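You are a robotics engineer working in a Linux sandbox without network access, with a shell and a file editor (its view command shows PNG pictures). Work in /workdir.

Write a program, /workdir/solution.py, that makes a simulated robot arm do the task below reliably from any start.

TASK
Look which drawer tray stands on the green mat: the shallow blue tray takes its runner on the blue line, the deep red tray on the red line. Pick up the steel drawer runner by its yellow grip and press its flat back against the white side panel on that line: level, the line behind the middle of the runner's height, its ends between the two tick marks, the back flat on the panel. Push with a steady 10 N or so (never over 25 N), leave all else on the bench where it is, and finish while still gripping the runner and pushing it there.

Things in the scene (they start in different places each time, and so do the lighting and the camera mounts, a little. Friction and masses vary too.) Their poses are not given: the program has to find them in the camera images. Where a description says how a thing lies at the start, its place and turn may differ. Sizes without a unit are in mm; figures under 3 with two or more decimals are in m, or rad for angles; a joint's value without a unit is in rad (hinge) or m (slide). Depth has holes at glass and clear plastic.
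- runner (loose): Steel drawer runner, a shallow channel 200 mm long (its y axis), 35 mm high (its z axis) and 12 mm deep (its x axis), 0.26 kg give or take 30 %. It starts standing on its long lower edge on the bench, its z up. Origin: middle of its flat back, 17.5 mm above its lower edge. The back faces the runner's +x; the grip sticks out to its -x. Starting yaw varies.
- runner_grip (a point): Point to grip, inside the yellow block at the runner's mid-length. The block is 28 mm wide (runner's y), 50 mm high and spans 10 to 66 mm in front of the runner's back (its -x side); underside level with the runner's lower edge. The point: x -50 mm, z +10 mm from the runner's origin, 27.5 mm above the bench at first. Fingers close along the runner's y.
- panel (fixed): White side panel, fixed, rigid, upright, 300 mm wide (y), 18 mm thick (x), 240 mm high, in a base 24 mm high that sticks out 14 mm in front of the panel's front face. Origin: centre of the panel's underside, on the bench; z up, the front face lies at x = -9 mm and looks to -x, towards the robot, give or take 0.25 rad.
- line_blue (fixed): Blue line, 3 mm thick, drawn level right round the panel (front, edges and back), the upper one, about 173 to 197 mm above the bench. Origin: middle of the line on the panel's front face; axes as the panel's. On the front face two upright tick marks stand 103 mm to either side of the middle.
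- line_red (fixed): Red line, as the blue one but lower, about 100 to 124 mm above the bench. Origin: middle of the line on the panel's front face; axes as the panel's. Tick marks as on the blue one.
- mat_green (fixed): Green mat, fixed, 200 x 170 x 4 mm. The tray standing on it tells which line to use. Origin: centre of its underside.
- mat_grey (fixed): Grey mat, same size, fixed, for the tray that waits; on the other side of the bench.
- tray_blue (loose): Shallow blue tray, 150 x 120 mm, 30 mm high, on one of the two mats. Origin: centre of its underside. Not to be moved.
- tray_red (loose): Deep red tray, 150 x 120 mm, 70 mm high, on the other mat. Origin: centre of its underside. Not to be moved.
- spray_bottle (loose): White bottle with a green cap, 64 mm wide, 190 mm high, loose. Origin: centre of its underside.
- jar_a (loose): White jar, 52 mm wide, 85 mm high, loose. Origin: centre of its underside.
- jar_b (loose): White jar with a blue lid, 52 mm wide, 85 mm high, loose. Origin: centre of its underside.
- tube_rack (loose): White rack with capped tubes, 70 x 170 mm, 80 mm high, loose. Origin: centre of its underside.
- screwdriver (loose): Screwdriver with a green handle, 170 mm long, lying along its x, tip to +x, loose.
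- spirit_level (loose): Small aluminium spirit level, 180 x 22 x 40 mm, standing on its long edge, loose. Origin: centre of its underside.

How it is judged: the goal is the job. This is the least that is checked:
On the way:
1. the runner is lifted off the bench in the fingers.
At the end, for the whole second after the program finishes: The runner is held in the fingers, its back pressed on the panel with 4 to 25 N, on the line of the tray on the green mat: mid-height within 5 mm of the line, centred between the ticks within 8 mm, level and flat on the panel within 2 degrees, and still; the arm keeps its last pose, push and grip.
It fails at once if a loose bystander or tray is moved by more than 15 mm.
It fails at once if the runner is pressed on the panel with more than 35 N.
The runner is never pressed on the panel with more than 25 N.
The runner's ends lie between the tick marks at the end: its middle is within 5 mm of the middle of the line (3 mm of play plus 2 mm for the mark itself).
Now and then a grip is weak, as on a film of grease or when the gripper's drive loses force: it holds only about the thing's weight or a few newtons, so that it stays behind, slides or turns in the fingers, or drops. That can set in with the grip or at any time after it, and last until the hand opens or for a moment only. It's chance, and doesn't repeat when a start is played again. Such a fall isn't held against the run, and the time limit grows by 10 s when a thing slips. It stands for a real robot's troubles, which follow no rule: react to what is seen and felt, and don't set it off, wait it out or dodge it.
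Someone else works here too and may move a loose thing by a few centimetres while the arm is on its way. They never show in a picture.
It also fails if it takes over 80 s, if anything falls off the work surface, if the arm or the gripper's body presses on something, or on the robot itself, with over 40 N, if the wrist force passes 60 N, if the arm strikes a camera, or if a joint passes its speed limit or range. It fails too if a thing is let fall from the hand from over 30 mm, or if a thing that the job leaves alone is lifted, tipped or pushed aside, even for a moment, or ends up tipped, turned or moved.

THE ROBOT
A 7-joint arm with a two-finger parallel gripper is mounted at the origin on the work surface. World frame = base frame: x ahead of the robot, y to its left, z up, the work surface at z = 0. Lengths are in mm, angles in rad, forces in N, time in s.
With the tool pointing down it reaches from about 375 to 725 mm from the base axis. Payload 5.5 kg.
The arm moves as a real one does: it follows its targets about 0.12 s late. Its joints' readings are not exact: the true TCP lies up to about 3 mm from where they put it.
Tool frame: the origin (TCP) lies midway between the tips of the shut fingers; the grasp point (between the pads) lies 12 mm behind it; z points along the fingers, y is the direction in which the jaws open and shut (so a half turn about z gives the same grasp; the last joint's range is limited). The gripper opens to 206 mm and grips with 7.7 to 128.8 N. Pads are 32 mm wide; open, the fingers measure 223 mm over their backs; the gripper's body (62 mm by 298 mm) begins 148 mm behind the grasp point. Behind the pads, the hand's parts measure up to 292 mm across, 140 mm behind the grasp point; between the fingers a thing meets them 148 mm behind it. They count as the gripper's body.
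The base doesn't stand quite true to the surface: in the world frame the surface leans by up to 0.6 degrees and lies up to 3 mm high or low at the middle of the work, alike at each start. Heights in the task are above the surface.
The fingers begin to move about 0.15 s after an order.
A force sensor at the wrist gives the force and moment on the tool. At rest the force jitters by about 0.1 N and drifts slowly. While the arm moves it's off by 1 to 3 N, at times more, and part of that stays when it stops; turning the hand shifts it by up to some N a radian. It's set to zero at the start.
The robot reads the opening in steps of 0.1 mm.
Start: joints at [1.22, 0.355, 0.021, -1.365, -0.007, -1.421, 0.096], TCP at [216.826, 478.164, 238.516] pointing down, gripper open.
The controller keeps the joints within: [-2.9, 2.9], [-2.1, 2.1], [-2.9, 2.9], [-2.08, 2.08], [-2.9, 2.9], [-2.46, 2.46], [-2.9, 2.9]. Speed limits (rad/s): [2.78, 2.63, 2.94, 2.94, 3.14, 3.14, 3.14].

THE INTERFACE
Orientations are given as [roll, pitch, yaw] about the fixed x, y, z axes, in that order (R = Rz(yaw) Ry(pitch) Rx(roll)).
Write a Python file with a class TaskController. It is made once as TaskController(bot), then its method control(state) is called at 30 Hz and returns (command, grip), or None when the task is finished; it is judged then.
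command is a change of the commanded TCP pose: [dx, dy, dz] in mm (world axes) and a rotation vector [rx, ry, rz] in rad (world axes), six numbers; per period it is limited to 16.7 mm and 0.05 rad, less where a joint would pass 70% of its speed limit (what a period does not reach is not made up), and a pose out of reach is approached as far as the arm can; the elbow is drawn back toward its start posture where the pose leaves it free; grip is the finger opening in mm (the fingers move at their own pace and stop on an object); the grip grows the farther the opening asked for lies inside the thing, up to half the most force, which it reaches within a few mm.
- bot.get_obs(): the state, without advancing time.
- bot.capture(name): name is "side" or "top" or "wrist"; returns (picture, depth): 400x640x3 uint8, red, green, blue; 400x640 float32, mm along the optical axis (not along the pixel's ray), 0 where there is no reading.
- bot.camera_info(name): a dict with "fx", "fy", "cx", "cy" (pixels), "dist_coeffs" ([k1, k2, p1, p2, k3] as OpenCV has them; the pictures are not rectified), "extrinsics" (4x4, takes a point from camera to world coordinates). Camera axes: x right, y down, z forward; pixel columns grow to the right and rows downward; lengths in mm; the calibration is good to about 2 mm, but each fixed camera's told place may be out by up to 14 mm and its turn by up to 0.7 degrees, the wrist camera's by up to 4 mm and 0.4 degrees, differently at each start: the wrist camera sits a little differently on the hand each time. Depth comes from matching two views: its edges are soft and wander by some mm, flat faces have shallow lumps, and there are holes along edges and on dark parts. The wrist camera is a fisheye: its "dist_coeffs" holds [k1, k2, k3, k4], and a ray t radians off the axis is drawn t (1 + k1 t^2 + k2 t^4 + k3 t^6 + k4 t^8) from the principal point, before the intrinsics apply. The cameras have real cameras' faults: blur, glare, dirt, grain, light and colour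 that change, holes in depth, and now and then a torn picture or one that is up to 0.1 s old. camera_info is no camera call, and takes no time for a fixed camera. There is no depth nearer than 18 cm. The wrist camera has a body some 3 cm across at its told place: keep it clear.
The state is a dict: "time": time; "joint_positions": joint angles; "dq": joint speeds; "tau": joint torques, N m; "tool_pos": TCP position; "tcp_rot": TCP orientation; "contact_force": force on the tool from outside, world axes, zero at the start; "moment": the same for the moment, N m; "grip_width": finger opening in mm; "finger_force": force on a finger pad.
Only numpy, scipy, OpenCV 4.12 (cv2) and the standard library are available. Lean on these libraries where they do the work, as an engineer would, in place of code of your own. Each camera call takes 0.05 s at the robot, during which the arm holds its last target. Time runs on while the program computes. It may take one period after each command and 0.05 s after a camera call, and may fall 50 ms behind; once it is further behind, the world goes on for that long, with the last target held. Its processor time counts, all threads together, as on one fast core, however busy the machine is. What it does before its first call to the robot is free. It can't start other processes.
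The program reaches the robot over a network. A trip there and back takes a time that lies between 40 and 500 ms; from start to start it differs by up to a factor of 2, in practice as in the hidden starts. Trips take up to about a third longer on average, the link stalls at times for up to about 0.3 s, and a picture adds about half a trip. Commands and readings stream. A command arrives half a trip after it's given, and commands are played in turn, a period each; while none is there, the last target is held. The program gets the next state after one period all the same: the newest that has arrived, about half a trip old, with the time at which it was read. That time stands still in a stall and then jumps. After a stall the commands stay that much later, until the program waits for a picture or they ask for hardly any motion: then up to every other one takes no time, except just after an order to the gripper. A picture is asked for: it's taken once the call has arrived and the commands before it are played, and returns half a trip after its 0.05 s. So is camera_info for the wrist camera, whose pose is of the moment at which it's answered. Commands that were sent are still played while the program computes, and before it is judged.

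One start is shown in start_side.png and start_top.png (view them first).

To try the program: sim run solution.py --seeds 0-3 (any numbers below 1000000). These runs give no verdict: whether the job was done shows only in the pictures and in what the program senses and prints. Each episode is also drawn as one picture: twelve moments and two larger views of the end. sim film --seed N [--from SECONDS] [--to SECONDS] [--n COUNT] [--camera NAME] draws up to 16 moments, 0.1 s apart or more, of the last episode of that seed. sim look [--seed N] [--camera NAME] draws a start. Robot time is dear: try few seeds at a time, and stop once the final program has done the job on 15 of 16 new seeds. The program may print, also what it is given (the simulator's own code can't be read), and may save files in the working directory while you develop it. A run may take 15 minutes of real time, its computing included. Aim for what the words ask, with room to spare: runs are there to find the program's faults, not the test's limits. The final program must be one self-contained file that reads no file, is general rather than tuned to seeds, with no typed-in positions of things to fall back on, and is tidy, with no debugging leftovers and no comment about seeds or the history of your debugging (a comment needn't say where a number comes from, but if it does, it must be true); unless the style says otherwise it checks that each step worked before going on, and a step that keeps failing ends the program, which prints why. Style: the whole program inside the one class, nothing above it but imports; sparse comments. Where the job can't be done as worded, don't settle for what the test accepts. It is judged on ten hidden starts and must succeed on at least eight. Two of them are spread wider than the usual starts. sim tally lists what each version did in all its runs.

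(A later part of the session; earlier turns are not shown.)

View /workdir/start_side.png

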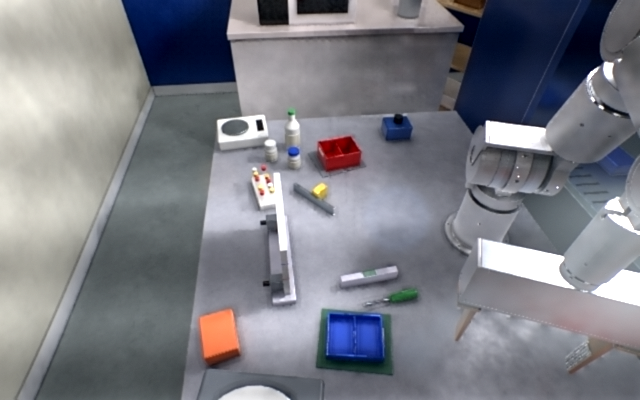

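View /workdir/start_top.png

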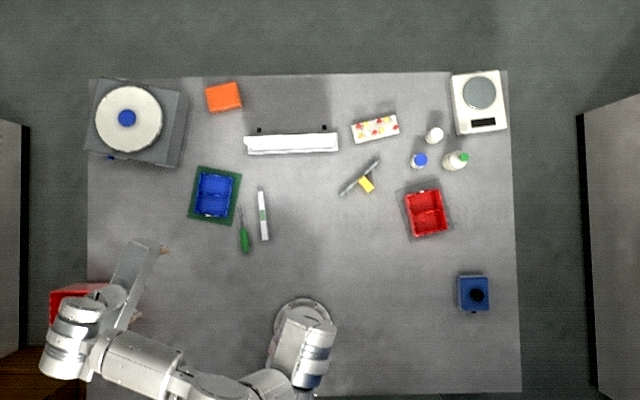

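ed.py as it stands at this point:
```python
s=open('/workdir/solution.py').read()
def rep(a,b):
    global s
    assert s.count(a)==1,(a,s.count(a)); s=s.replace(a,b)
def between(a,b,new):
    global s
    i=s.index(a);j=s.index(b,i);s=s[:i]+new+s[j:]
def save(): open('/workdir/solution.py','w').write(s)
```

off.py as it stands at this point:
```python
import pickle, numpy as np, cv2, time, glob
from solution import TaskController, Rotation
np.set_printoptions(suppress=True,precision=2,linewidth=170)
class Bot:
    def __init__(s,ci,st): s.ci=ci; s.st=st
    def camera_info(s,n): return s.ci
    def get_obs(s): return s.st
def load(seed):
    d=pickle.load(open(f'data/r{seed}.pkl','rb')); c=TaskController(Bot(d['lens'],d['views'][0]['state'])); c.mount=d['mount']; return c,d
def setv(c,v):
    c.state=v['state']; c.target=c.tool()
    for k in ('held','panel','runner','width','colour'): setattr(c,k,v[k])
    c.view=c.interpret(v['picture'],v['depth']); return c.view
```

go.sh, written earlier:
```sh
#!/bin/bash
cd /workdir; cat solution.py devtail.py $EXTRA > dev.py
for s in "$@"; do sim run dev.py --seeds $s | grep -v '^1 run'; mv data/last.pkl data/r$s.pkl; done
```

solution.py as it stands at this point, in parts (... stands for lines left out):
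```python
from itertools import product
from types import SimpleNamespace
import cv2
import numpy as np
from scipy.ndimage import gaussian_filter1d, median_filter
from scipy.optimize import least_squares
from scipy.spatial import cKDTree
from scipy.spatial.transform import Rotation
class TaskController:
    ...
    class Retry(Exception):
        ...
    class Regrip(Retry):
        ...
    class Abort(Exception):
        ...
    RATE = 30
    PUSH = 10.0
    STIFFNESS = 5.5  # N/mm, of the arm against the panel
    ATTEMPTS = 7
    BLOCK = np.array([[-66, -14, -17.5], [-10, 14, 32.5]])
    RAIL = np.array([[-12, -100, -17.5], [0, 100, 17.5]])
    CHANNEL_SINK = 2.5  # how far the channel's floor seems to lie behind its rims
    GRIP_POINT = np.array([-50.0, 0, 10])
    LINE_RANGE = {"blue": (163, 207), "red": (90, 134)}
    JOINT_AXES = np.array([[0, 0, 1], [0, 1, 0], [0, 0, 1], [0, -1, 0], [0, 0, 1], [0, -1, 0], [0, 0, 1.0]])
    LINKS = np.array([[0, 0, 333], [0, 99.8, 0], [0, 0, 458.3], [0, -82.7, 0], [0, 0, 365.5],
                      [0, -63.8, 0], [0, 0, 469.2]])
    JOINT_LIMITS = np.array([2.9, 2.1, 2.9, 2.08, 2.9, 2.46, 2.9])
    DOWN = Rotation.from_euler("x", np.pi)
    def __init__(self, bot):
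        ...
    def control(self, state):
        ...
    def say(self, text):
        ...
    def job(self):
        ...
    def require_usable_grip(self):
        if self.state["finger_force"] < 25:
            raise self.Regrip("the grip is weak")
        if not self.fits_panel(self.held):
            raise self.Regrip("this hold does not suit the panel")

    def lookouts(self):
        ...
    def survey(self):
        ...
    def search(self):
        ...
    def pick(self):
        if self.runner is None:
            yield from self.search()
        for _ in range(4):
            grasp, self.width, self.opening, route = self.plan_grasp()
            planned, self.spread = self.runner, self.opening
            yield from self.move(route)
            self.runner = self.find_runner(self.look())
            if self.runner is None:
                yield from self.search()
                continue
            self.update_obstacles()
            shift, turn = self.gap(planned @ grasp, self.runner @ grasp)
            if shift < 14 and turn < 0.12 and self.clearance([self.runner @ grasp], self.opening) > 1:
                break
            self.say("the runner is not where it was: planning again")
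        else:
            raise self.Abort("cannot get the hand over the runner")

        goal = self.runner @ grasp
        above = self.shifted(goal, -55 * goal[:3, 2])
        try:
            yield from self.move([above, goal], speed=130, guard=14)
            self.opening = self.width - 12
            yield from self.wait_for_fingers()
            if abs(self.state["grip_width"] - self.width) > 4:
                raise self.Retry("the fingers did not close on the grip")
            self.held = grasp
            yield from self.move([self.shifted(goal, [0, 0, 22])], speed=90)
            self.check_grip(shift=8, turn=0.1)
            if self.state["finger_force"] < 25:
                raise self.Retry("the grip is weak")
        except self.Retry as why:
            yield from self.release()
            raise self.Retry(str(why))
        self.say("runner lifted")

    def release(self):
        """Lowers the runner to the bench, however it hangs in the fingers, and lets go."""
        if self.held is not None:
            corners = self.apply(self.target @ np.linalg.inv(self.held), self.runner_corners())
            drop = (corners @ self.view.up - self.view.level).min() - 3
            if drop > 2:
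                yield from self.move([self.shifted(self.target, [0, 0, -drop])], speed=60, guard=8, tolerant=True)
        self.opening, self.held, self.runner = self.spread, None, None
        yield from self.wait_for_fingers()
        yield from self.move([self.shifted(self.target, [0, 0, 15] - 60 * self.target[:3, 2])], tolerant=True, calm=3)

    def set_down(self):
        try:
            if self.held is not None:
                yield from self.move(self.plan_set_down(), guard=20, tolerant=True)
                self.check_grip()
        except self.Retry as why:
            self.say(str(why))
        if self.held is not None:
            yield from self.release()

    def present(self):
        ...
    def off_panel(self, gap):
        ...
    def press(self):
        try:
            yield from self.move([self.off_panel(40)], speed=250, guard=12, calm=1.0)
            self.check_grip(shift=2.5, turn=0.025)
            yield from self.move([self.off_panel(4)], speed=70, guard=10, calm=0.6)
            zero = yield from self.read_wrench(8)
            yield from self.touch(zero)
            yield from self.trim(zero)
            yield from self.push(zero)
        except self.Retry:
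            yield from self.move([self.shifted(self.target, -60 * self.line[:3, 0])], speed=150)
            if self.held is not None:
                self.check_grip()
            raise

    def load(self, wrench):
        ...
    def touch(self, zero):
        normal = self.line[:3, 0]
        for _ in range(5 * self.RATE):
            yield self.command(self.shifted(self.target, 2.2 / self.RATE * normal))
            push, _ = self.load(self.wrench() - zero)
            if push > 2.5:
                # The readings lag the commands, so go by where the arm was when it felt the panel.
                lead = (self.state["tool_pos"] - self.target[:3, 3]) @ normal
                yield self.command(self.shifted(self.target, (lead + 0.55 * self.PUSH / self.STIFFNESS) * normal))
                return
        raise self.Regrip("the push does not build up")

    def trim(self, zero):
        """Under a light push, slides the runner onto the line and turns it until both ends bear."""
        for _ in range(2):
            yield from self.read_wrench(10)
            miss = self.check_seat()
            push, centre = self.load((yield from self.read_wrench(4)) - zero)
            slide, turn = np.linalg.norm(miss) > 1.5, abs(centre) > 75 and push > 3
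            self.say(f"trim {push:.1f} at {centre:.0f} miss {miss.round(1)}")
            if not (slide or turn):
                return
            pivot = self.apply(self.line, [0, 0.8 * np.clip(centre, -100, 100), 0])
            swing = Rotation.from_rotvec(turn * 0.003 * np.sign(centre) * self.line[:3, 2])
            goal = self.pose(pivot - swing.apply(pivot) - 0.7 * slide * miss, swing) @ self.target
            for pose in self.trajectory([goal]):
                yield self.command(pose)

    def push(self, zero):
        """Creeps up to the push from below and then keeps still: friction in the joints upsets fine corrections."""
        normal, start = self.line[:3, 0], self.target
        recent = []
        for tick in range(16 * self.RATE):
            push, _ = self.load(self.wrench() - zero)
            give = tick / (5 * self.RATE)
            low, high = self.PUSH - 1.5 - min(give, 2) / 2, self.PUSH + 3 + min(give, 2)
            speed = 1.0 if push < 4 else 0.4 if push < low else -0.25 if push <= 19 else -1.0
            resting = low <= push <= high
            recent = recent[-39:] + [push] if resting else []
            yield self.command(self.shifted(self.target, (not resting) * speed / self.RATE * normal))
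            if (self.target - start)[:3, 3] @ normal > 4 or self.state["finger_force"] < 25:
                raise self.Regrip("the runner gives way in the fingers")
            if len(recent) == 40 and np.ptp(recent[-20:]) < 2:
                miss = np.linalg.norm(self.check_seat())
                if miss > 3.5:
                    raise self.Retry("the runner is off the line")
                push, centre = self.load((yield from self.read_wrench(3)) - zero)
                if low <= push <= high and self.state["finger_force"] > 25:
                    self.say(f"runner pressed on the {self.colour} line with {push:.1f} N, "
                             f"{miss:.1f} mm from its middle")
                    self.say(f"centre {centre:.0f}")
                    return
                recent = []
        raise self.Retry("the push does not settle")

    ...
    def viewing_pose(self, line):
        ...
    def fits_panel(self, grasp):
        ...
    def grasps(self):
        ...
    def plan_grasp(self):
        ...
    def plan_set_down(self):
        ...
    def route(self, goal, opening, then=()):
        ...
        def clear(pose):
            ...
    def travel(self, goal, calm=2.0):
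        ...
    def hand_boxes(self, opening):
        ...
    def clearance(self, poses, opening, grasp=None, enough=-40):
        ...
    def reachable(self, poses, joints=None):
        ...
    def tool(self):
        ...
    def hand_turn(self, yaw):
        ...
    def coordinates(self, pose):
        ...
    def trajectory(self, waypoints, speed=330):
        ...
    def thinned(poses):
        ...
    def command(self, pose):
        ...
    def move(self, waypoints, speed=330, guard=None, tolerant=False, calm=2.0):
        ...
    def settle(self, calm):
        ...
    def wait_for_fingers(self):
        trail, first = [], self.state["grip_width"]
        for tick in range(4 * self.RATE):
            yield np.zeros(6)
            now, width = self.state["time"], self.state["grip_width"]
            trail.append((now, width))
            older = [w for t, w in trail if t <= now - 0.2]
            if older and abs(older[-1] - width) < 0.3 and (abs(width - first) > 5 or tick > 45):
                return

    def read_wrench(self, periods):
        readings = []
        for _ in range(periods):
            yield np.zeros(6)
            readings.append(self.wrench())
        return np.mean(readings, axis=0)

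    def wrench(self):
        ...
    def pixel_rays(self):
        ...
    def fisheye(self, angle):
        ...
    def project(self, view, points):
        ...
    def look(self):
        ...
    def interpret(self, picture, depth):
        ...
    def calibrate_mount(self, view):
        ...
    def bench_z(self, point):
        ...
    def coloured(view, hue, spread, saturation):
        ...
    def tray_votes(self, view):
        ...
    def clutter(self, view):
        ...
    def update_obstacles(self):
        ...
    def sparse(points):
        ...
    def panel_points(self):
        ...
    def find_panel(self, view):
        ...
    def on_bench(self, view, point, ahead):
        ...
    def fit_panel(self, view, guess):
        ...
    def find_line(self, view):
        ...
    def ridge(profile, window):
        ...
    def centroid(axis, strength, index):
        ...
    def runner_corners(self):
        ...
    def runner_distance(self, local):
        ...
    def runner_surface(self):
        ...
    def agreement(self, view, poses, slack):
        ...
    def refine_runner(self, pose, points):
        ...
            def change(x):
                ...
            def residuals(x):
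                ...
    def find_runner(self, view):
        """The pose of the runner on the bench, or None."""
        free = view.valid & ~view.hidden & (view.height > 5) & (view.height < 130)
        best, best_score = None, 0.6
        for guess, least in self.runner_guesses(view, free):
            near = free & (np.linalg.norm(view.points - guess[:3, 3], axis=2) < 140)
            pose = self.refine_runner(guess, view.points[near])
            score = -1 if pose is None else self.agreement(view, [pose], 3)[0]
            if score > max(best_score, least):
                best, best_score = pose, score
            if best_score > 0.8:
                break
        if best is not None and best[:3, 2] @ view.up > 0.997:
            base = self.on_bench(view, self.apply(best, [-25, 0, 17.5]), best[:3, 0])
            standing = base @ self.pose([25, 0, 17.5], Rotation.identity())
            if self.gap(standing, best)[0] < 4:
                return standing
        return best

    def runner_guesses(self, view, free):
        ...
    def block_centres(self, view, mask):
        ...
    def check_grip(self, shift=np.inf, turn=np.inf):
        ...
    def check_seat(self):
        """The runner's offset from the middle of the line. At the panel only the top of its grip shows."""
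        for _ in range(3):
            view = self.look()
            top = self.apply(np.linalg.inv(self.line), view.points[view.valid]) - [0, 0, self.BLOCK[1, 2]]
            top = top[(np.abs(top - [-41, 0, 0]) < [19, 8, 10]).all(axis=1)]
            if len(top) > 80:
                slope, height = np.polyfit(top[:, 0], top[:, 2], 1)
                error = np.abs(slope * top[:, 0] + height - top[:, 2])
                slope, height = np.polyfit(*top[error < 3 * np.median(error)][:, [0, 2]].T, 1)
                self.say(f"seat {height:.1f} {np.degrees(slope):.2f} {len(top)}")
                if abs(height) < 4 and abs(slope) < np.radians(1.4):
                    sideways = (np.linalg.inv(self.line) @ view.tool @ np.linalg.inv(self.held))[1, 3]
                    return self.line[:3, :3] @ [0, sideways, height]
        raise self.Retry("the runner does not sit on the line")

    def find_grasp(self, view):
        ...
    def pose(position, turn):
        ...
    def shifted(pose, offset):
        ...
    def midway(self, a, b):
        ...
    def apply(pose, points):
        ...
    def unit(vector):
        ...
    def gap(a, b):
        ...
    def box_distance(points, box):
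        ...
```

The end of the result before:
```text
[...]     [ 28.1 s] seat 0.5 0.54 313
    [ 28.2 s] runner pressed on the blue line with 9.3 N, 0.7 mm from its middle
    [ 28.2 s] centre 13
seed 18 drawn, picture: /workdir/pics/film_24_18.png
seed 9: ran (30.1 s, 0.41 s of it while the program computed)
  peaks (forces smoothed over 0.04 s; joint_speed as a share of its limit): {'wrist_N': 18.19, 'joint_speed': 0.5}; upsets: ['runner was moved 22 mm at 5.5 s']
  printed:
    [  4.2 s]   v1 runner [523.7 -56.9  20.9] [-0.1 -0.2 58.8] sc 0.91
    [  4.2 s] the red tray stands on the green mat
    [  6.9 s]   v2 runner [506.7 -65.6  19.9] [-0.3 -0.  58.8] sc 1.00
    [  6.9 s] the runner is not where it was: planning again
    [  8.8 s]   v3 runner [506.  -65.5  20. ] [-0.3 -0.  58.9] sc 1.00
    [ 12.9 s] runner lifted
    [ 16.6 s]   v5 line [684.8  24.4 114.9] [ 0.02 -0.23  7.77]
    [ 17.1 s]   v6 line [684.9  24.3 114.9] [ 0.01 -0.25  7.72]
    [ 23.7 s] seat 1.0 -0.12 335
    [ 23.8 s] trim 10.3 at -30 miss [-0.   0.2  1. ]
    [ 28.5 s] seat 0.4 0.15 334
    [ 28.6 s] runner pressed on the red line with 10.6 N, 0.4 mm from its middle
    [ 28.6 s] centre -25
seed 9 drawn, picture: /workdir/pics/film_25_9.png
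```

```bash
cd /workdir; python3 - <<'E'
from ed import *
rep('''        if self.held is not None:
            corners = self.apply(self.target @ np.linalg.inv(self.held), self.runner_corners())
            drop = (corners @ self.view.up - self.view.level).min() - 3
''','''        self.runner = None
        if self.held is not None:
            runner = self.target @ np.linalg.inv(self.held)
            drop = (self.apply(runner, self.runner_corners()) @ self.view.up - self.view.level).min() - 3
            if runner[2, 2] > 0.99:
                self.runner = self.standing(self.view, runner)
''')
rep("self.opening, self.held, self.runner = self.spread, None, None","self.opening, self.held = self.spread, None")
rep('''        if best is not None and best[:3, 2] @ view.up > 0.997:
            base = self.on_bench(view, self.apply(best, [-25, 0, 17.5]), best[:3, 0])
            standing = base @ self.pose([25, 0, 17.5], Rotation.identity())
            if self.gap(standing, best)[0] < 4:
                return standing
        return best
''','''        if best is not None and best[:3, 2] @ view.up > 0.997 and self.gap(self.standing(view, best), best)[0] < 4:
            return self.standing(view, best)
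        return best

    def standing(self, view, runner):
        """The nearest pose in which the runner stands on the bench."""
        foot = self.on_bench(view, self.apply(runner, [-25, 0, 17.5]), runner[:3, 0])
        return foot @ self.pose([25, 0, 17.5], Rotation.identity())
''')
save()
E
cat > ft.py <<'E'
from off import *
import sys
ims=[]
for sd in sys.argv[1:]:
  c,d=load(sd)
  if d['line'] is None: continue
  R=d['line'][:3,:3];L=d['log'];im=np.full((260,470,3),255,np.uint8)
  t=np.array([l[0]['time'] for l in L]);F=-(np.array([l[0]['contact_force'] for l in L])@R)[:,0]
  x=(np.array([l[1][:3,3] for l in L])@R)[:,0];p=(np.array([l[0]['tool_pos'] for l in L])@R)[:,0]
  i=np.where(p<p[-1]-2.5)[0][-1];F=F-F[i-10:i].mean()
  for k in range(0,26,5):cv2.line(im,(0,250-k*9),(460,250-k*9),(200,200,200))
  for y,col in ((250-9*F[i:],(0,0,255)),(250-45*(x[i:]-p[-1]),(0,0,0))):cv2.polylines(im,[np.c_[(t[i:]-t[i])*35,y].astype(np.int32)],False,col,1,cv2.LINE_AA)
  cv2.putText(im,sd,(5,20),0,.7,(0,0,0));ims.append(im)
while len(ims)%4: ims.append(ims[0]*0)
cv2.imwrite('m.png',np.vstack([np.hstack(ims[i:i+4]) for i in range(0,len(ims),4)]))
E
./go.sh 100 101 102 103 104| grep -v ' v[0-9]* \(grasp\|line\)\|seat\|drawn'; python3 ft.py 35 18 9 100 101 102 103 104
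```

View /workdir/m.png

```text
seed 100: ran (27.06 s, 0.27 s of it while the program computed)
  peaks (forces smoothed over 0.04 s; joint_speed as a share of its limit): {'wrist_N': 11.52, 'joint_speed': 0.25}
  printed:
    [  4.0 s]   v1 runner [ 552.6 -125.3   20. ] [-0.  -0.1 -9.6] sc 1.00
    [  4.0 s] the red tray stands on the green mat
    [  6.8 s]   v2 runner [ 554.  -120.4   19.1] [ 0.1  0.  -9.4] sc 1.00
    [ 10.9 s] runner lifted
    [ 21.4 s] trim 6.7 at -26 miss [0.1 0.4 0. ]
    [ 25.6 s] runner pressed on the red line with 11.3 N, 0.7 mm from its middle
    [ 25.6 s] centre -14
seed 101: ran (29.34 s, 0.21 s of it while the program computed)
  peaks (forces smoothed over 0.04 s; joint_speed as a share of its limit): {'wrist_N': 12.01, 'joint_speed': 0.25}
  printed:
    [  4.5 s]   v1 runner [ 485.1 -199.5   21.8] [ 0.1 -0.1  4.3] sc 0.97
    [  4.5 s] the blue tray stands on the green mat
    [  7.6 s]   v2 runner [ 485.7 -196.8   19.8] [0.2 0.1 3.9] sc 1.00
    [ 12.9 s] runner lifted
    [ 24.3 s] trim 9.2 at -31 miss [-0.   0.2 -0.1]
    [ 27.8 s] runner pressed on the blue line with 11.8 N, 0.2 mm from its middle
    [ 27.8 s] centre -24
seed 102: ran (26.58 s, 0.23 s of it while the program computed)
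  peaks (forces smoothed over 0.04 s; joint_speed as a share of its limit): {'wrist_N': 20.19, 'joint_speed': 0.35}; upsets: ['runner was moved 26 mm at 5.1 s']
  printed:
    [  3.9 s]   v1 runner [533.4 -94.4  16.6] [ 0.  -0.2  9.5] sc 0.83
    [  3.9 s] the red tray stands on the green mat
    [  6.7 s]   v2 runner [510.4 -82.9  16.1] [-0.  -0.1  9.3] sc 1.00
    [  6.7 s] the runner is not where it was: planning again
    [  8.6 s]   v3 runner [510.  -84.1  15.8] [-0.  -0.1  9.1] sc 1.00
    [ 12.5 s] runner lifted
    [ 22.7 s] trim 7.9 at -25 miss [0.  0.4 1.2]
    [ 25.1 s] runner pressed on the red line with 10.6 N, 1.6 mm from its middle
    [ 25.1 s] centre -15
seed 103: ran (28.8 s, 0.27 s of it while the program computed)
  peaks (forces smoothed over 0.04 s; joint_speed as a share of its limit): {'wrist_N': 8.53, 'joint_speed': 0.36}; upsets: ['runner was moved 18 mm at 5.3 s']
  printed:
    [  4.3 s]   v1 runner [576.7 -24.2  18.2] [  0.1  -0.1 -44.4] sc 0.83
    [  4.3 s] the blue tray stands on the green mat
    [  7.2 s]   v2 runner [577.1 -38.2  18.8] [  0.2   0.  -44.2] sc 1.00
    [  7.2 s] the runner is not where it was: planning again
    [  8.7 s]   v3 runner [577.6 -38.5  18.8] [  0.2   0.  -43.9] sc 1.00
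    [ 12.7 s] runner lifted
    [ 23.3 s] trim 6.5 at 87 miss [ 0.1 -0.4 -0.1]
    [ 24.4 s] trim 7.0 at 36 miss [ 0.1 -0.3  0.2]
    [ 27.3 s] runner pressed on the blue line with 8.8 N, 0.4 mm from its middle
    [ 27.3 s] centre 28
seed 104: ran (28.13 s, 0.27 s of it while the program computed)
  peaks (forces smoothed over 0.04 s; joint_speed as a share of its limit): {'wrist_N': 18.66, 'joint_speed': 0.52}
  printed:
    [  4.1 s]   v1 runner [453.5 -99.9  19.6] [ 0.1 -0.1 73.3] sc 0.91
    [  4.1 s] the blue tray stands on the green mat
    [  7.0 s]   v2 runner [454.8 -96.8  18.8] [-0.2 -0.2 73.5] sc 1.00
    [ 11.1 s] runner lifted
    [ 22.4 s] trim 10.2 at -40 miss [0.1 0.4 1. ]
    [ 26.6 s] runner pressed on the blue line with 9.4 N, 0.4 mm from its middle
    [ 26.6 s] centre -41
```

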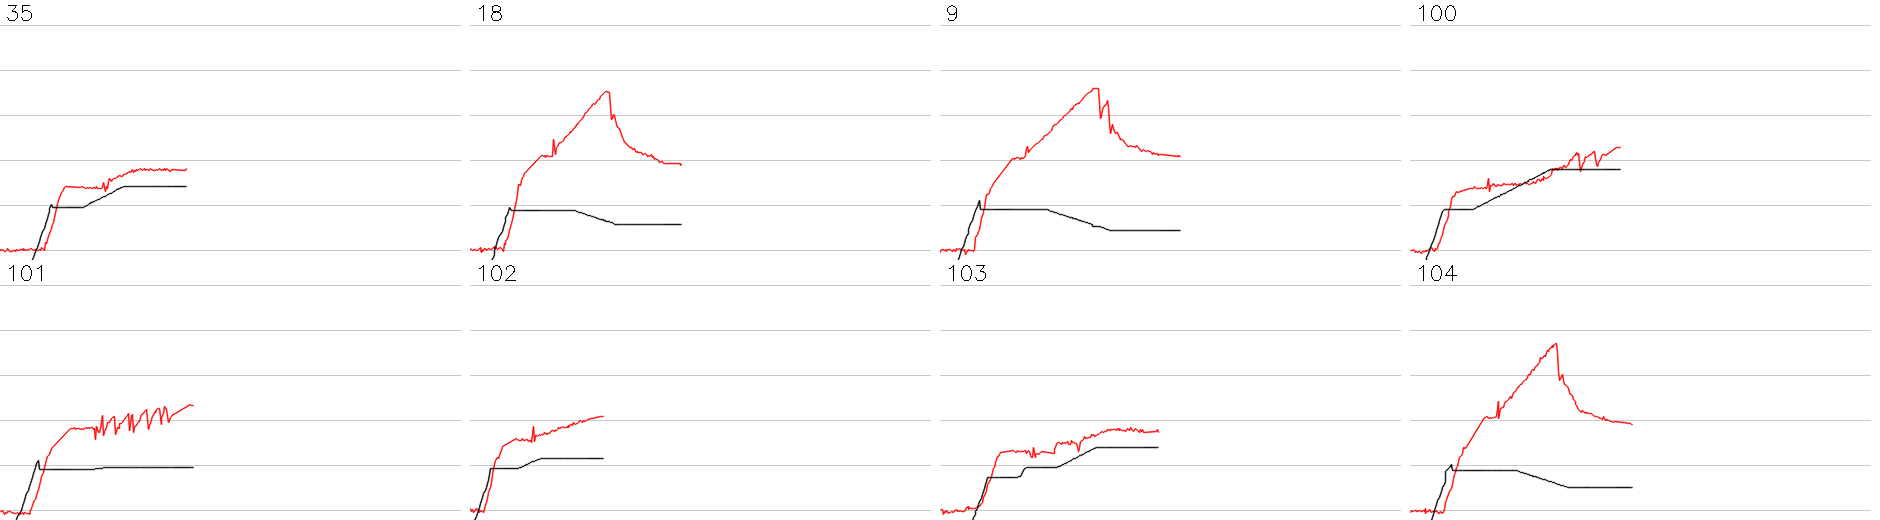

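```bash
cd /workdir; python3 - <<'E'
from off import *
c,d=load(102);L=d['log']
F=np.array([np.linalg.norm(l[0]['contact_force']) for l in L]);k=F.argmax();print(F.max())
for st,t,o in L[k-12:k+16:2]: print('%.2f'%st['time'],t[:3,3],st['tool_pos'],st['contact_force'],st['moment'],o,round(st['grip_width'],1),round(st['finger_force']))
for sd in (104,9,101,100):
  c,d=load(sd);L=d['log'][-400::20];print(sd,np.array([l[0]['time'] for l in L]));print(1000*np.array([l[0]['joint_positions'][2]-L[-1][0]['joint_positions'][2] for l in L]))
E
```

```text
21.718715335422214
10.60 [460.62 -92.03  13.84] [460.38 -91.16  13.56] [ 0.01  0.49 -0.01] [-0.01  0.02 -0.  ] 16 48.4 0
10.66 [460.62 -92.03  13.84] [460.35 -91.1   13.52] [-0.08  0.38  0.03] [ 0.    0.02 -0.  ] 16 33.8 0
10.72 [460.62 -92.03  13.84] [460.33 -91.05  13.49] [-0.2  -0.36  5.  ] [-0.1   0.13  0.02] 16 27.8 64
10.78 [460.62 -92.03  13.84] [460.33 -91.06  13.49] [-0.99  1.17  7.83] [0.34 0.35 0.03] 16 27.8 64
10.88 [460.62 -92.03  13.84] [460.33 -91.06  13.47] [-3.06  1.33 14.12] [0.35 0.91 0.08] 16 27.8 64
10.93 [460.62 -92.03  13.85] [460.34 -91.05  13.46] [-3.78  1.41 17.17] [0.37 1.11 0.08] 16 27.8 64
11.00 [460.62 -92.03  14.05] [460.36 -91.05  13.46] [-4.61  1.6  21.16] [0.39 1.33 0.09] 16 27.8 64
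11.05 [460.62 -92.03  14.84] [460.38 -91.04  13.47] [-2.87  0.05 11.54] [-0.08  0.89  0.05] 16 27.8 64
11.14 [460.62 -92.03  16.58] [460.41 -91.01  13.47] [-1.24 -1.26 12.55] [-0.51  0.45  0.04] 16 27.8 64
11.18 [460.62 -92.03  19.35] [460.41 -91.01  13.48] [-1.43 -0.97 10.18] [-0.4   0.5   0.04] 16 27.8 64
11.27 [460.62 -92.03  22.9 ] [460.44 -90.98  13.48] [-1.93 -1.26  9.06] [-0.5   0.65  0.01] 16 27.8 64
11.32 [460.62 -92.03  26.77] [460.49 -90.9   13.49] [ 0.07 -0.54  0.75] [-0.26  0.14 -0.02] 16 27.8 64
11.40 [460.62 -92.03  30.33] [460.81 -90.72  13.81] [ 0.17  0.88 -3.77] [0.03 0.16 0.01] 16 27.8 64
11.47 [460.62 -92.03  33.1 ] [461.57 -91.18  15.07] [ 1.51  0.57 -3.59] [-0.03 -0.04 -0.01] 16 27.8 64
104 [10.58 11.66 12.35 13.02 13.68 14.34 15.9  16.57 17.22 18.36 19.05 19.71 20.38 21.03 21.7  22.9  23.56 24.23 24.9  25.57]
[-194.01 -194.   -204.48 -297.22 -348.29 -310.36 -276.98 -200.62 -145.16 -117.88  -68.05  -51.72  -38.73  -27.91  -19.93  -12.61   -8.15   -4.77   -2.07    0.  ]
9 [12.43 13.57 14.22 14.9  15.57 17.21 17.86 18.52 19.66 20.3  20.98 21.68 22.31 22.98 24.18 24.82 25.48 26.07 26.85 27.49]
[-121.12 -121.11 -123.14 -239.61 -264.52 -226.74 -205.84 -115.48  -97.51  -63.09  -41.9   -32.38  -23.94  -16.65  -11.16   -7.57   -4.94   -3.18   -1.22    0.  ]
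101 [11.28 11.96 13.32 13.95 14.67 15.3  15.98 17.68 18.33 19.48 20.14 20.82 21.48 22.14 22.82 23.48 24.65 25.3  25.97 26.65]
[-227.22 -223.43 -214.24 -211.92 -173.01 -128.63 -138.37 -144.57  -85.49  -56.49  -50.93  -18.48  -14.87  -11.18   -7.47   -4.33   -2.51   -1.36   -0.53    0.  ]
100 [10.08 11.17 11.86 12.53 13.18 13.85 15.28 15.93 16.96 17.62 18.27 18.96 19.62 20.29 21.27 21.93 22.62 23.27 23.95 24.58]
[-190.3  -180.9  -174.43 -159.82 -122.91 -127.2  -131.84  -86.43  -57.35  -46.96  -22.84  -18.04  -13.51   -9.7    -5.57   -4.5    -2.93   -1.62   -0.59    0.  ]
```

```bash
cd /workdir; python3 - <<'E'
from ed import *
import re
rep('''            zero = yield from self.read_wrench(8)
''','''            yield from self.wait_for_elbow()
            zero = yield from self.read_wrench(8)
''')
rep('''    def read_wrench(''','''    def wait_for_elbow(self):
        """The elbow goes on drifting after a move, which would make the push creep."""
        for _ in range(10 if self.state["time"] < 58 else 0):
            before = self.state
            yield from self.read_wrench(15)
            drift = np.abs(self.state["joint_positions"] - before["joint_positions"]).max()
            if drift < 0.0025 * (self.state["time"] - before["time"]):
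                return

    def read_wrench(''')
rep('''            trail.append((now, width))
''','''            if self.opening < width < self.width + 1 and self.state["finger_force"] > 40 and first > width + 5:
                return
            trail.append((now, width))
''')
rep('''            if push > 2.5:''','''            if self.state["finger_force"] < 25:
                raise self.Regrip("the grip is weak")
            if push > 2.5:''')
import ed
for k in ('self.say(f"trim ','self.say(f"centre ','self.say(f"seat '):
    ed.s=''.join(l for l in ed.s.splitlines(True) if k not in l)
rep("                push, centre = self.load((yield from self.read_wrench(3)) - zero)","                push, _ = self.load((yield from self.read_wrench(3)) - zero)")
save()
E
cat >> devtail.py <<'E'
    def check_seat(s):
        m=_Base.check_seat(s); s.say(f"  seat {m.round(1)}"); return m
E
./go.sh 104 9 12 | grep -v ' v[0-9]* \(grasp\|line\)\|drawn'; python3 ft.py 104 9 12; cat solution.py | sed -n 1,290p
```

View /workdir/m.png

```text
seed 104: ran (30.22 s, 0.33 s of it while the program computed)
  peaks (forces smoothed over 0.04 s; joint_speed as a share of its limit): {'wrist_N': 11.66, 'joint_speed': 0.52}
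  printed:
    [  4.1 s]   v1 runner [453.5 -99.9  19.6] [ 0.1 -0.1 73.3] sc 0.91
    [  4.1 s] the blue tray stands on the green mat
    [  7.1 s]   v2 runner [455.4 -97.1  18.8] [-0.2 -0.2 73.6] sc 1.00
    [ 10.9 s] runner lifted
    [ 26.5 s]   seat [ 0.1  0.4 -0.1]
    [ 28.5 s]   seat [ 0.1  0.4 -0. ]
    [ 28.7 s] runner pressed on the blue line with 11.5 N, 0.4 mm from its middle
seed 9: ran (32.98 s, 0.3 s of it while the program computed)
  peaks (forces smoothed over 0.04 s; joint_speed as a share of its limit): {'wrist_N': 11.08, 'joint_speed': 0.5}; upsets: ['runner was moved 22 mm at 5.5 s']
  printed:
    [  4.2 s]   v1 runner [524.8 -57.   20.9] [-0.1 -0.2 58.7] sc 0.83
    [  4.2 s] the red tray stands on the green mat
    [  6.9 s]   v2 runner [506.7 -65.8  19.9] [-0.3 -0.1 58.4] sc 1.00
    [  6.9 s] the runner is not where it was: planning again
    [  8.7 s]   v3 runner [504.6 -64.6  20. ] [-0.3 -0.  58.7] sc 1.00
    [ 12.7 s] runner lifted
    [ 28.2 s]   seat [-0.   0.2  0.1]
    [ 29.4 s]   seat [-0.   0.1  0. ]
    [ 31.3 s]   seat [-0.   0.1 -0.2]
    [ 31.4 s] runner pressed on the red line with 11.0 N, 0.2 mm from its middle
seed 12: ran (34.68 s, 0.28 s of it while the program computed)
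  peaks (forces smoothed over 0.04 s; joint_speed as a share of its limit): {'wrist_N': 8.91, 'joint_speed': 0.33}
  printed:
    [  4.1 s]   v1 runner [ 425.  -192.3   21.6] [  -0.    -0.2 -173. ] sc 0.96
    [  4.1 s] the red tray stands on the green mat
    [  8.2 s]   v2 runner [ 428.3 -191.3   21.1] [   0.1   -0.1 -172.9] sc 1.00
    [ 12.0 s] runner lifted
    [ 29.6 s]   seat [-0.  -0.3  0.2]
    [ 33.1 s]   seat [-0.  -0.3  0.5]
    [ 33.2 s] runner pressed on the red line with 8.8 N, 0.6 mm from its middle
from itertools import product
from types import SimpleNamespace

import cv2
import numpy as np
from scipy.ndimage import gaussian_filter1d, median_filter
from scipy.optimize import least_squares
from scipy.spatial import cKDTree
from scipy.spatial.transform import Rotation


class TaskController:
    """Presses the drawer runner on the line of the tray that stands on the green mat.

    Poses are 4x4 matrices, lengths mm. A grasp is the tool's pose in the runner's frame.
    Boxes are (low corner, high corner).
    """

    class Retry(Exception):
        """The attempt failed; another may work."""

    class Regrip(Retry):
        """The attempt failed and the grip cannot be trusted."""

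    class Abort(Exception):
        """The job cannot go on."""

    RATE = 30
    PUSH = 10.0
    STIFFNESS = 5.5  # N/mm, of the arm against the panel
    ATTEMPTS = 7
    BLOCK = np.array([[-66, -14, -17.5], [-10, 14, 32.5]])
    RAIL = np.array([[-12, -100, -17.5], [0, 100, 17.5]])
    CHANNEL_SINK = 2.5  # how far the channel's floor seems to lie behind its rims
    GRIP_POINT = np.array([-50.0, 0, 10])
    LINE_RANGE = {"blue": (163, 207), "red": (90, 134)}
    JOINT_AXES = np.array([[0, 0, 1], [0, 1, 0], [0, 0, 1], [0, -1, 0], [0, 0, 1], [0, -1, 0], [0, 0, 1.0]])
    LINKS = np.array([[0, 0, 333], [0, 99.8, 0], [0, 0, 458.3], [0, -82.7, 0], [0, 0, 365.5],
                      [0, -63.8, 0], [0, 0, 469.2]])
    JOINT_LIMITS = np.array([2.9, 2.1, 2.9, 2.08, 2.9, 2.46, 2.9])
    DOWN = Rotation.from_euler("x", np.pi)

    def __init__(self, bot):
        cv2.setNumThreads(1)
        self.bot = bot
        self.samples, self.normals = self.runner_surface()
        self.lens = bot.camera_info("wrist")
        self.state = bot.get_obs()
        self.target = self.tool()
        self.mount = np.linalg.inv(self.target) @ self.lens["extrinsics"]
        self.rays = self.pixel_rays()
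        self.towards_hand = self.rays @ self.mount[:3, :3].T @ [1, 0, 0.3] < 0
        self.opening = self.state["grip_width"]
        self.view = self.panel = self.line = self.colour = self.runner = self.held = None
        self.width, self.spread = 28, self.opening
        self.obstacles = np.empty((0, 3))
        self.steps = self.job()

    def control(self, state):
        self.state = state
        try:
            return next(self.steps), self.opening
        except StopIteration:
            return None
        except self.Abort as why:
            self.say(f"giving up: {why}")
            return None

    def say(self, text):
        print(f"[{self.state['time']:5.1f} s] {text}")

    # ---- the job

    def job(self):
        yield from self.survey()
        for _ in range(self.ATTEMPTS):
            try:
                if self.held is None:
                    yield from self.pick()
                self.require_usable_grip()
                yield from self.present()
                yield from self.press()
                return
            except self.Regrip as why:
                self.say(f"{why}: gripping anew")
                yield from self.set_down()
            except self.Retry as why:
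                self.say(f"{why}: trying again")
        raise self.Abort(f"the runner is not in place after {self.ATTEMPTS} attempts")

    def require_usable_grip(self):
        if self.state["finger_force"] < 25:
            raise self.Regrip("the grip is weak")
        if not self.fits_panel(self.held):
            raise self.Regrip("this hold does not suit the panel")

    def lookouts(self):
        return [self.pose([410, y, 290], self.hand_turn(yaw)) for y, yaw in ((0, 0), (-130, -0.2), (150, 0.2))]

    def survey(self):
        votes = self.tray_votes(self.look())
        calibrated = self.calibrate_mount(self.view)
        for lookout in self.lookouts():
            yield from self.move([lookout])
            for _ in range(2):
                view = self.look()
                if not calibrated:
                    calibrated = self.calibrate_mount(view)
                    continue
                votes += self.tray_votes(view)
                self.panel = self.find_panel(view) if self.panel is None else self.panel
                self.runner = self.find_runner(view)
                if self.panel is not None and self.runner is not None and votes.max() > 25 + 3 * votes.min():
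                    self.colour = ("blue", "red")[votes.argmax()]
                    self.update_obstacles()
                    self.say(f"the {self.colour} tray stands on the green mat")
                    return
        raise self.Abort("cannot make out the panel, the runner and the tray on the green mat")

    def search(self):
        for lookout in [None] + self.lookouts():
            if lookout is not None:
                yield from self.travel(lookout)
            for _ in range(2):
                self.runner = self.find_runner(self.look())
                if self.runner is not None:
                    self.update_obstacles()
                    return
        raise self.Abort("cannot find the runner")

    def pick(self):
        if self.runner is None:
            yield from self.search()
        for _ in range(4):
            grasp, self.width, self.opening, route = self.plan_grasp()
            planned, self.spread = self.runner, self.opening
            yield from self.move(route)
            self.runner = self.find_runner(self.look())
            if self.runner is None:
                yield from self.search()
                continue
            self.update_obstacles()
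            shift, turn = self.gap(planned @ grasp, self.runner @ grasp)
            if shift < 14 and turn < 0.12 and self.clearance([self.runner @ grasp], self.opening) > 1:
                break
            self.say("the runner is not where it was: planning again")
        else:
            raise self.Abort("cannot get the hand over the runner")

        goal = self.runner @ grasp
        above = self.shifted(goal, -55 * goal[:3, 2])
        try:
            yield from self.move([above, goal], speed=130, guard=14)
            self.opening = self.width - 12
            yield from self.wait_for_fingers()
            if abs(self.state["grip_width"] - self.width) > 4:
                raise self.Retry("the fingers did not close on the grip")
            self.held = grasp
            yield from self.move([self.shifted(goal, [0, 0, 22])], speed=90)
            self.check_grip(shift=8, turn=0.1)
            if self.state["finger_force"] < 25:
                raise self.Retry("the grip is weak")
        except self.Retry as why:
            yield from self.release()
            raise self.Retry(str(why))
        self.say("runner lifted")

    def release(self):
        """Lowers the runner to the bench, however it hangs in the fingers, and lets go."""
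        self.runner = None
        if self.held is not None:
            runner = self.target @ np.linalg.inv(self.held)
            drop = (self.apply(runner, self.runner_corners()) @ self.view.up - self.view.level).min() - 3
            if runner[2, 2] > 0.99:
                self.runner = self.standing(self.view, runner)
            if drop > 2:
                yield from self.move([self.shifted(self.target, [0, 0, -drop])], speed=60, guard=8, tolerant=True)
        self.opening, self.held = self.spread, None
        yield from self.wait_for_fingers()
        yield from self.move([self.shifted(self.target, [0, 0, 15] - 60 * self.target[:3, 2])], tolerant=True, calm=3)

    def set_down(self):
        try:
            if self.held is not None:
                yield from self.move(self.plan_set_down(), guard=20, tolerant=True)
                self.check_grip()
        except self.Retry as why:
            self.say(str(why))
        if self.held is not None:
            yield from self.release()

    def present(self):
        """Holds the runner before the panel and finds the line in the same pictures."""
        line = self.shifted(self.panel, np.mean(self.LINE_RANGE[self.colour]) * self.panel[:3, 2])
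        yield from self.travel(self.viewing_pose(line), calm=0.6)
        found = []
        for attempt in range(8):
            before = self.held
            self.check_grip()
            self.require_usable_grip()
            line = self.find_line(self.view)
            for earlier in found if line is not None and self.gap(before, self.held)[1] < 0.015 else []:
                if self.gap(earlier, line)[0] < 1.5:
                    self.line = self.midway(earlier, line)
                    self.update_obstacles()
                    return
            found += [] if line is None else [line]
            if attempt % 2:
                yield from self.move([self.shifted(self.target, self.panel[:3, :3] @ [6, 9, 4])], calm=0.6)
        raise self.Abort(f"cannot make out the {self.colour} line and its ticks")

    def off_panel(self, gap):
        return self.shifted(self.line, -gap * self.line[:3, 0]) @ self.held

    def press(self):
        try:
            yield from self.move([self.off_panel(40)], speed=250, guard=12, calm=1.0)
            self.check_grip(shift=2.5, turn=0.025)
            yield from self.move([self.off_panel(4)], speed=70, guard=10, calm=0.6)
            yield from self.wait_for_elbow()
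            zero = yield from self.read_wrench(8)
            yield from self.touch(zero)
            yield from self.trim(zero)
            yield from self.push(zero)
        except self.Retry:
            yield from self.move([self.shifted(self.target, -60 * self.line[:3, 0])], speed=150)
            if self.held is not None:
                self.check_grip()
            raise

    def load(self, wrench):
        """The push on the panel, and where along the runner it bears."""
        force, moment = wrench @ self.line[:3, :3]
        push = -force[0]
        return push, (1000 * moment[2] + self.held[0, 3] * force[1]) / max(push, 1)

    def touch(self, zero):
        normal = self.line[:3, 0]
        for _ in range(5 * self.RATE):
            yield self.command(self.shifted(self.target, 2.2 / self.RATE * normal))
            push, _ = self.load(self.wrench() - zero)
            if self.state["finger_force"] < 25:
                raise self.Regrip("the grip is weak")
            if push > 2.5:
                # The readings lag the commands, so go by where the arm was when it felt the panel.
                lead = (self.state["tool_pos"] - self.target[:3, 3]) @ normal
                yield self.command(self.shifted(self.target, (lead + 0.55 * self.PUSH / self.STIFFNESS) * normal))
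                return
        raise self.Regrip("the push does not build up")

    def trim(self, zero):
        """Under a light push, slides the runner onto the line and turns it until both ends bear."""
        for _ in range(2):
            yield from self.read_wrench(10)
            miss = self.check_seat()
            push, centre = self.load((yield from self.read_wrench(4)) - zero)
            slide, turn = np.linalg.norm(miss) > 1.5, abs(centre) > 75 and push > 3
            if not (slide or turn):
                return
            pivot = self.apply(self.line, [0, 0.8 * np.clip(centre, -100, 100), 0])
            swing = Rotation.from_rotvec(turn * 0.003 * np.sign(centre) * self.line[:3, 2])
            goal = self.pose(pivot - swing.apply(pivot) - 0.7 * slide * miss, swing) @ self.target
            for pose in self.trajectory([goal]):
                yield self.command(pose)

    def push(self, zero):
        """Creeps up to the push from below and then keeps still: friction in the joints upsets fine corrections."""
        normal, start = self.line[:3, 0], self.target
        recent = []
        for tick in range(16 * self.RATE):
            push, _ = self.load(self.wrench() - zero)
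            give = tick / (5 * self.RATE)
            low, high = self.PUSH - 1.5 - min(give, 2) / 2, self.PUSH + 3 + min(give, 2)
            speed = 1.0 if push < 4 else 0.4 if push < low else -0.25 if push <= 19 else -1.0
            resting = low <= push <= high
            recent = recent[-39:] + [push] if resting else []
            yield self.command(self.shifted(self.target, (not resting) * speed / self.RATE * normal))
            if (self.target - start)[:3, 3] @ normal > 4 or self.state["finger_force"] < 25:
                raise self.Regrip("the runner gives way in the fingers")
            if len(recent) == 40 and np.ptp(recent[-20:]) < 2:
                miss = np.linalg.norm(self.check_seat())
                if miss > 3.5:
                    raise self.Retry("the runner is off the line")
                push, _ = self.load((yield from self.read_wrench(3)) - zero)
                if low <= push <= high and self.state["finger_force"] > 25:
                    self.say(f"runner pressed on the {self.colour} line with {push:.1f} N, "
                             f"{miss:.1f} mm from its middle")
                    return
                recent = []
        raise self.Retry("the push does not settle")
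```

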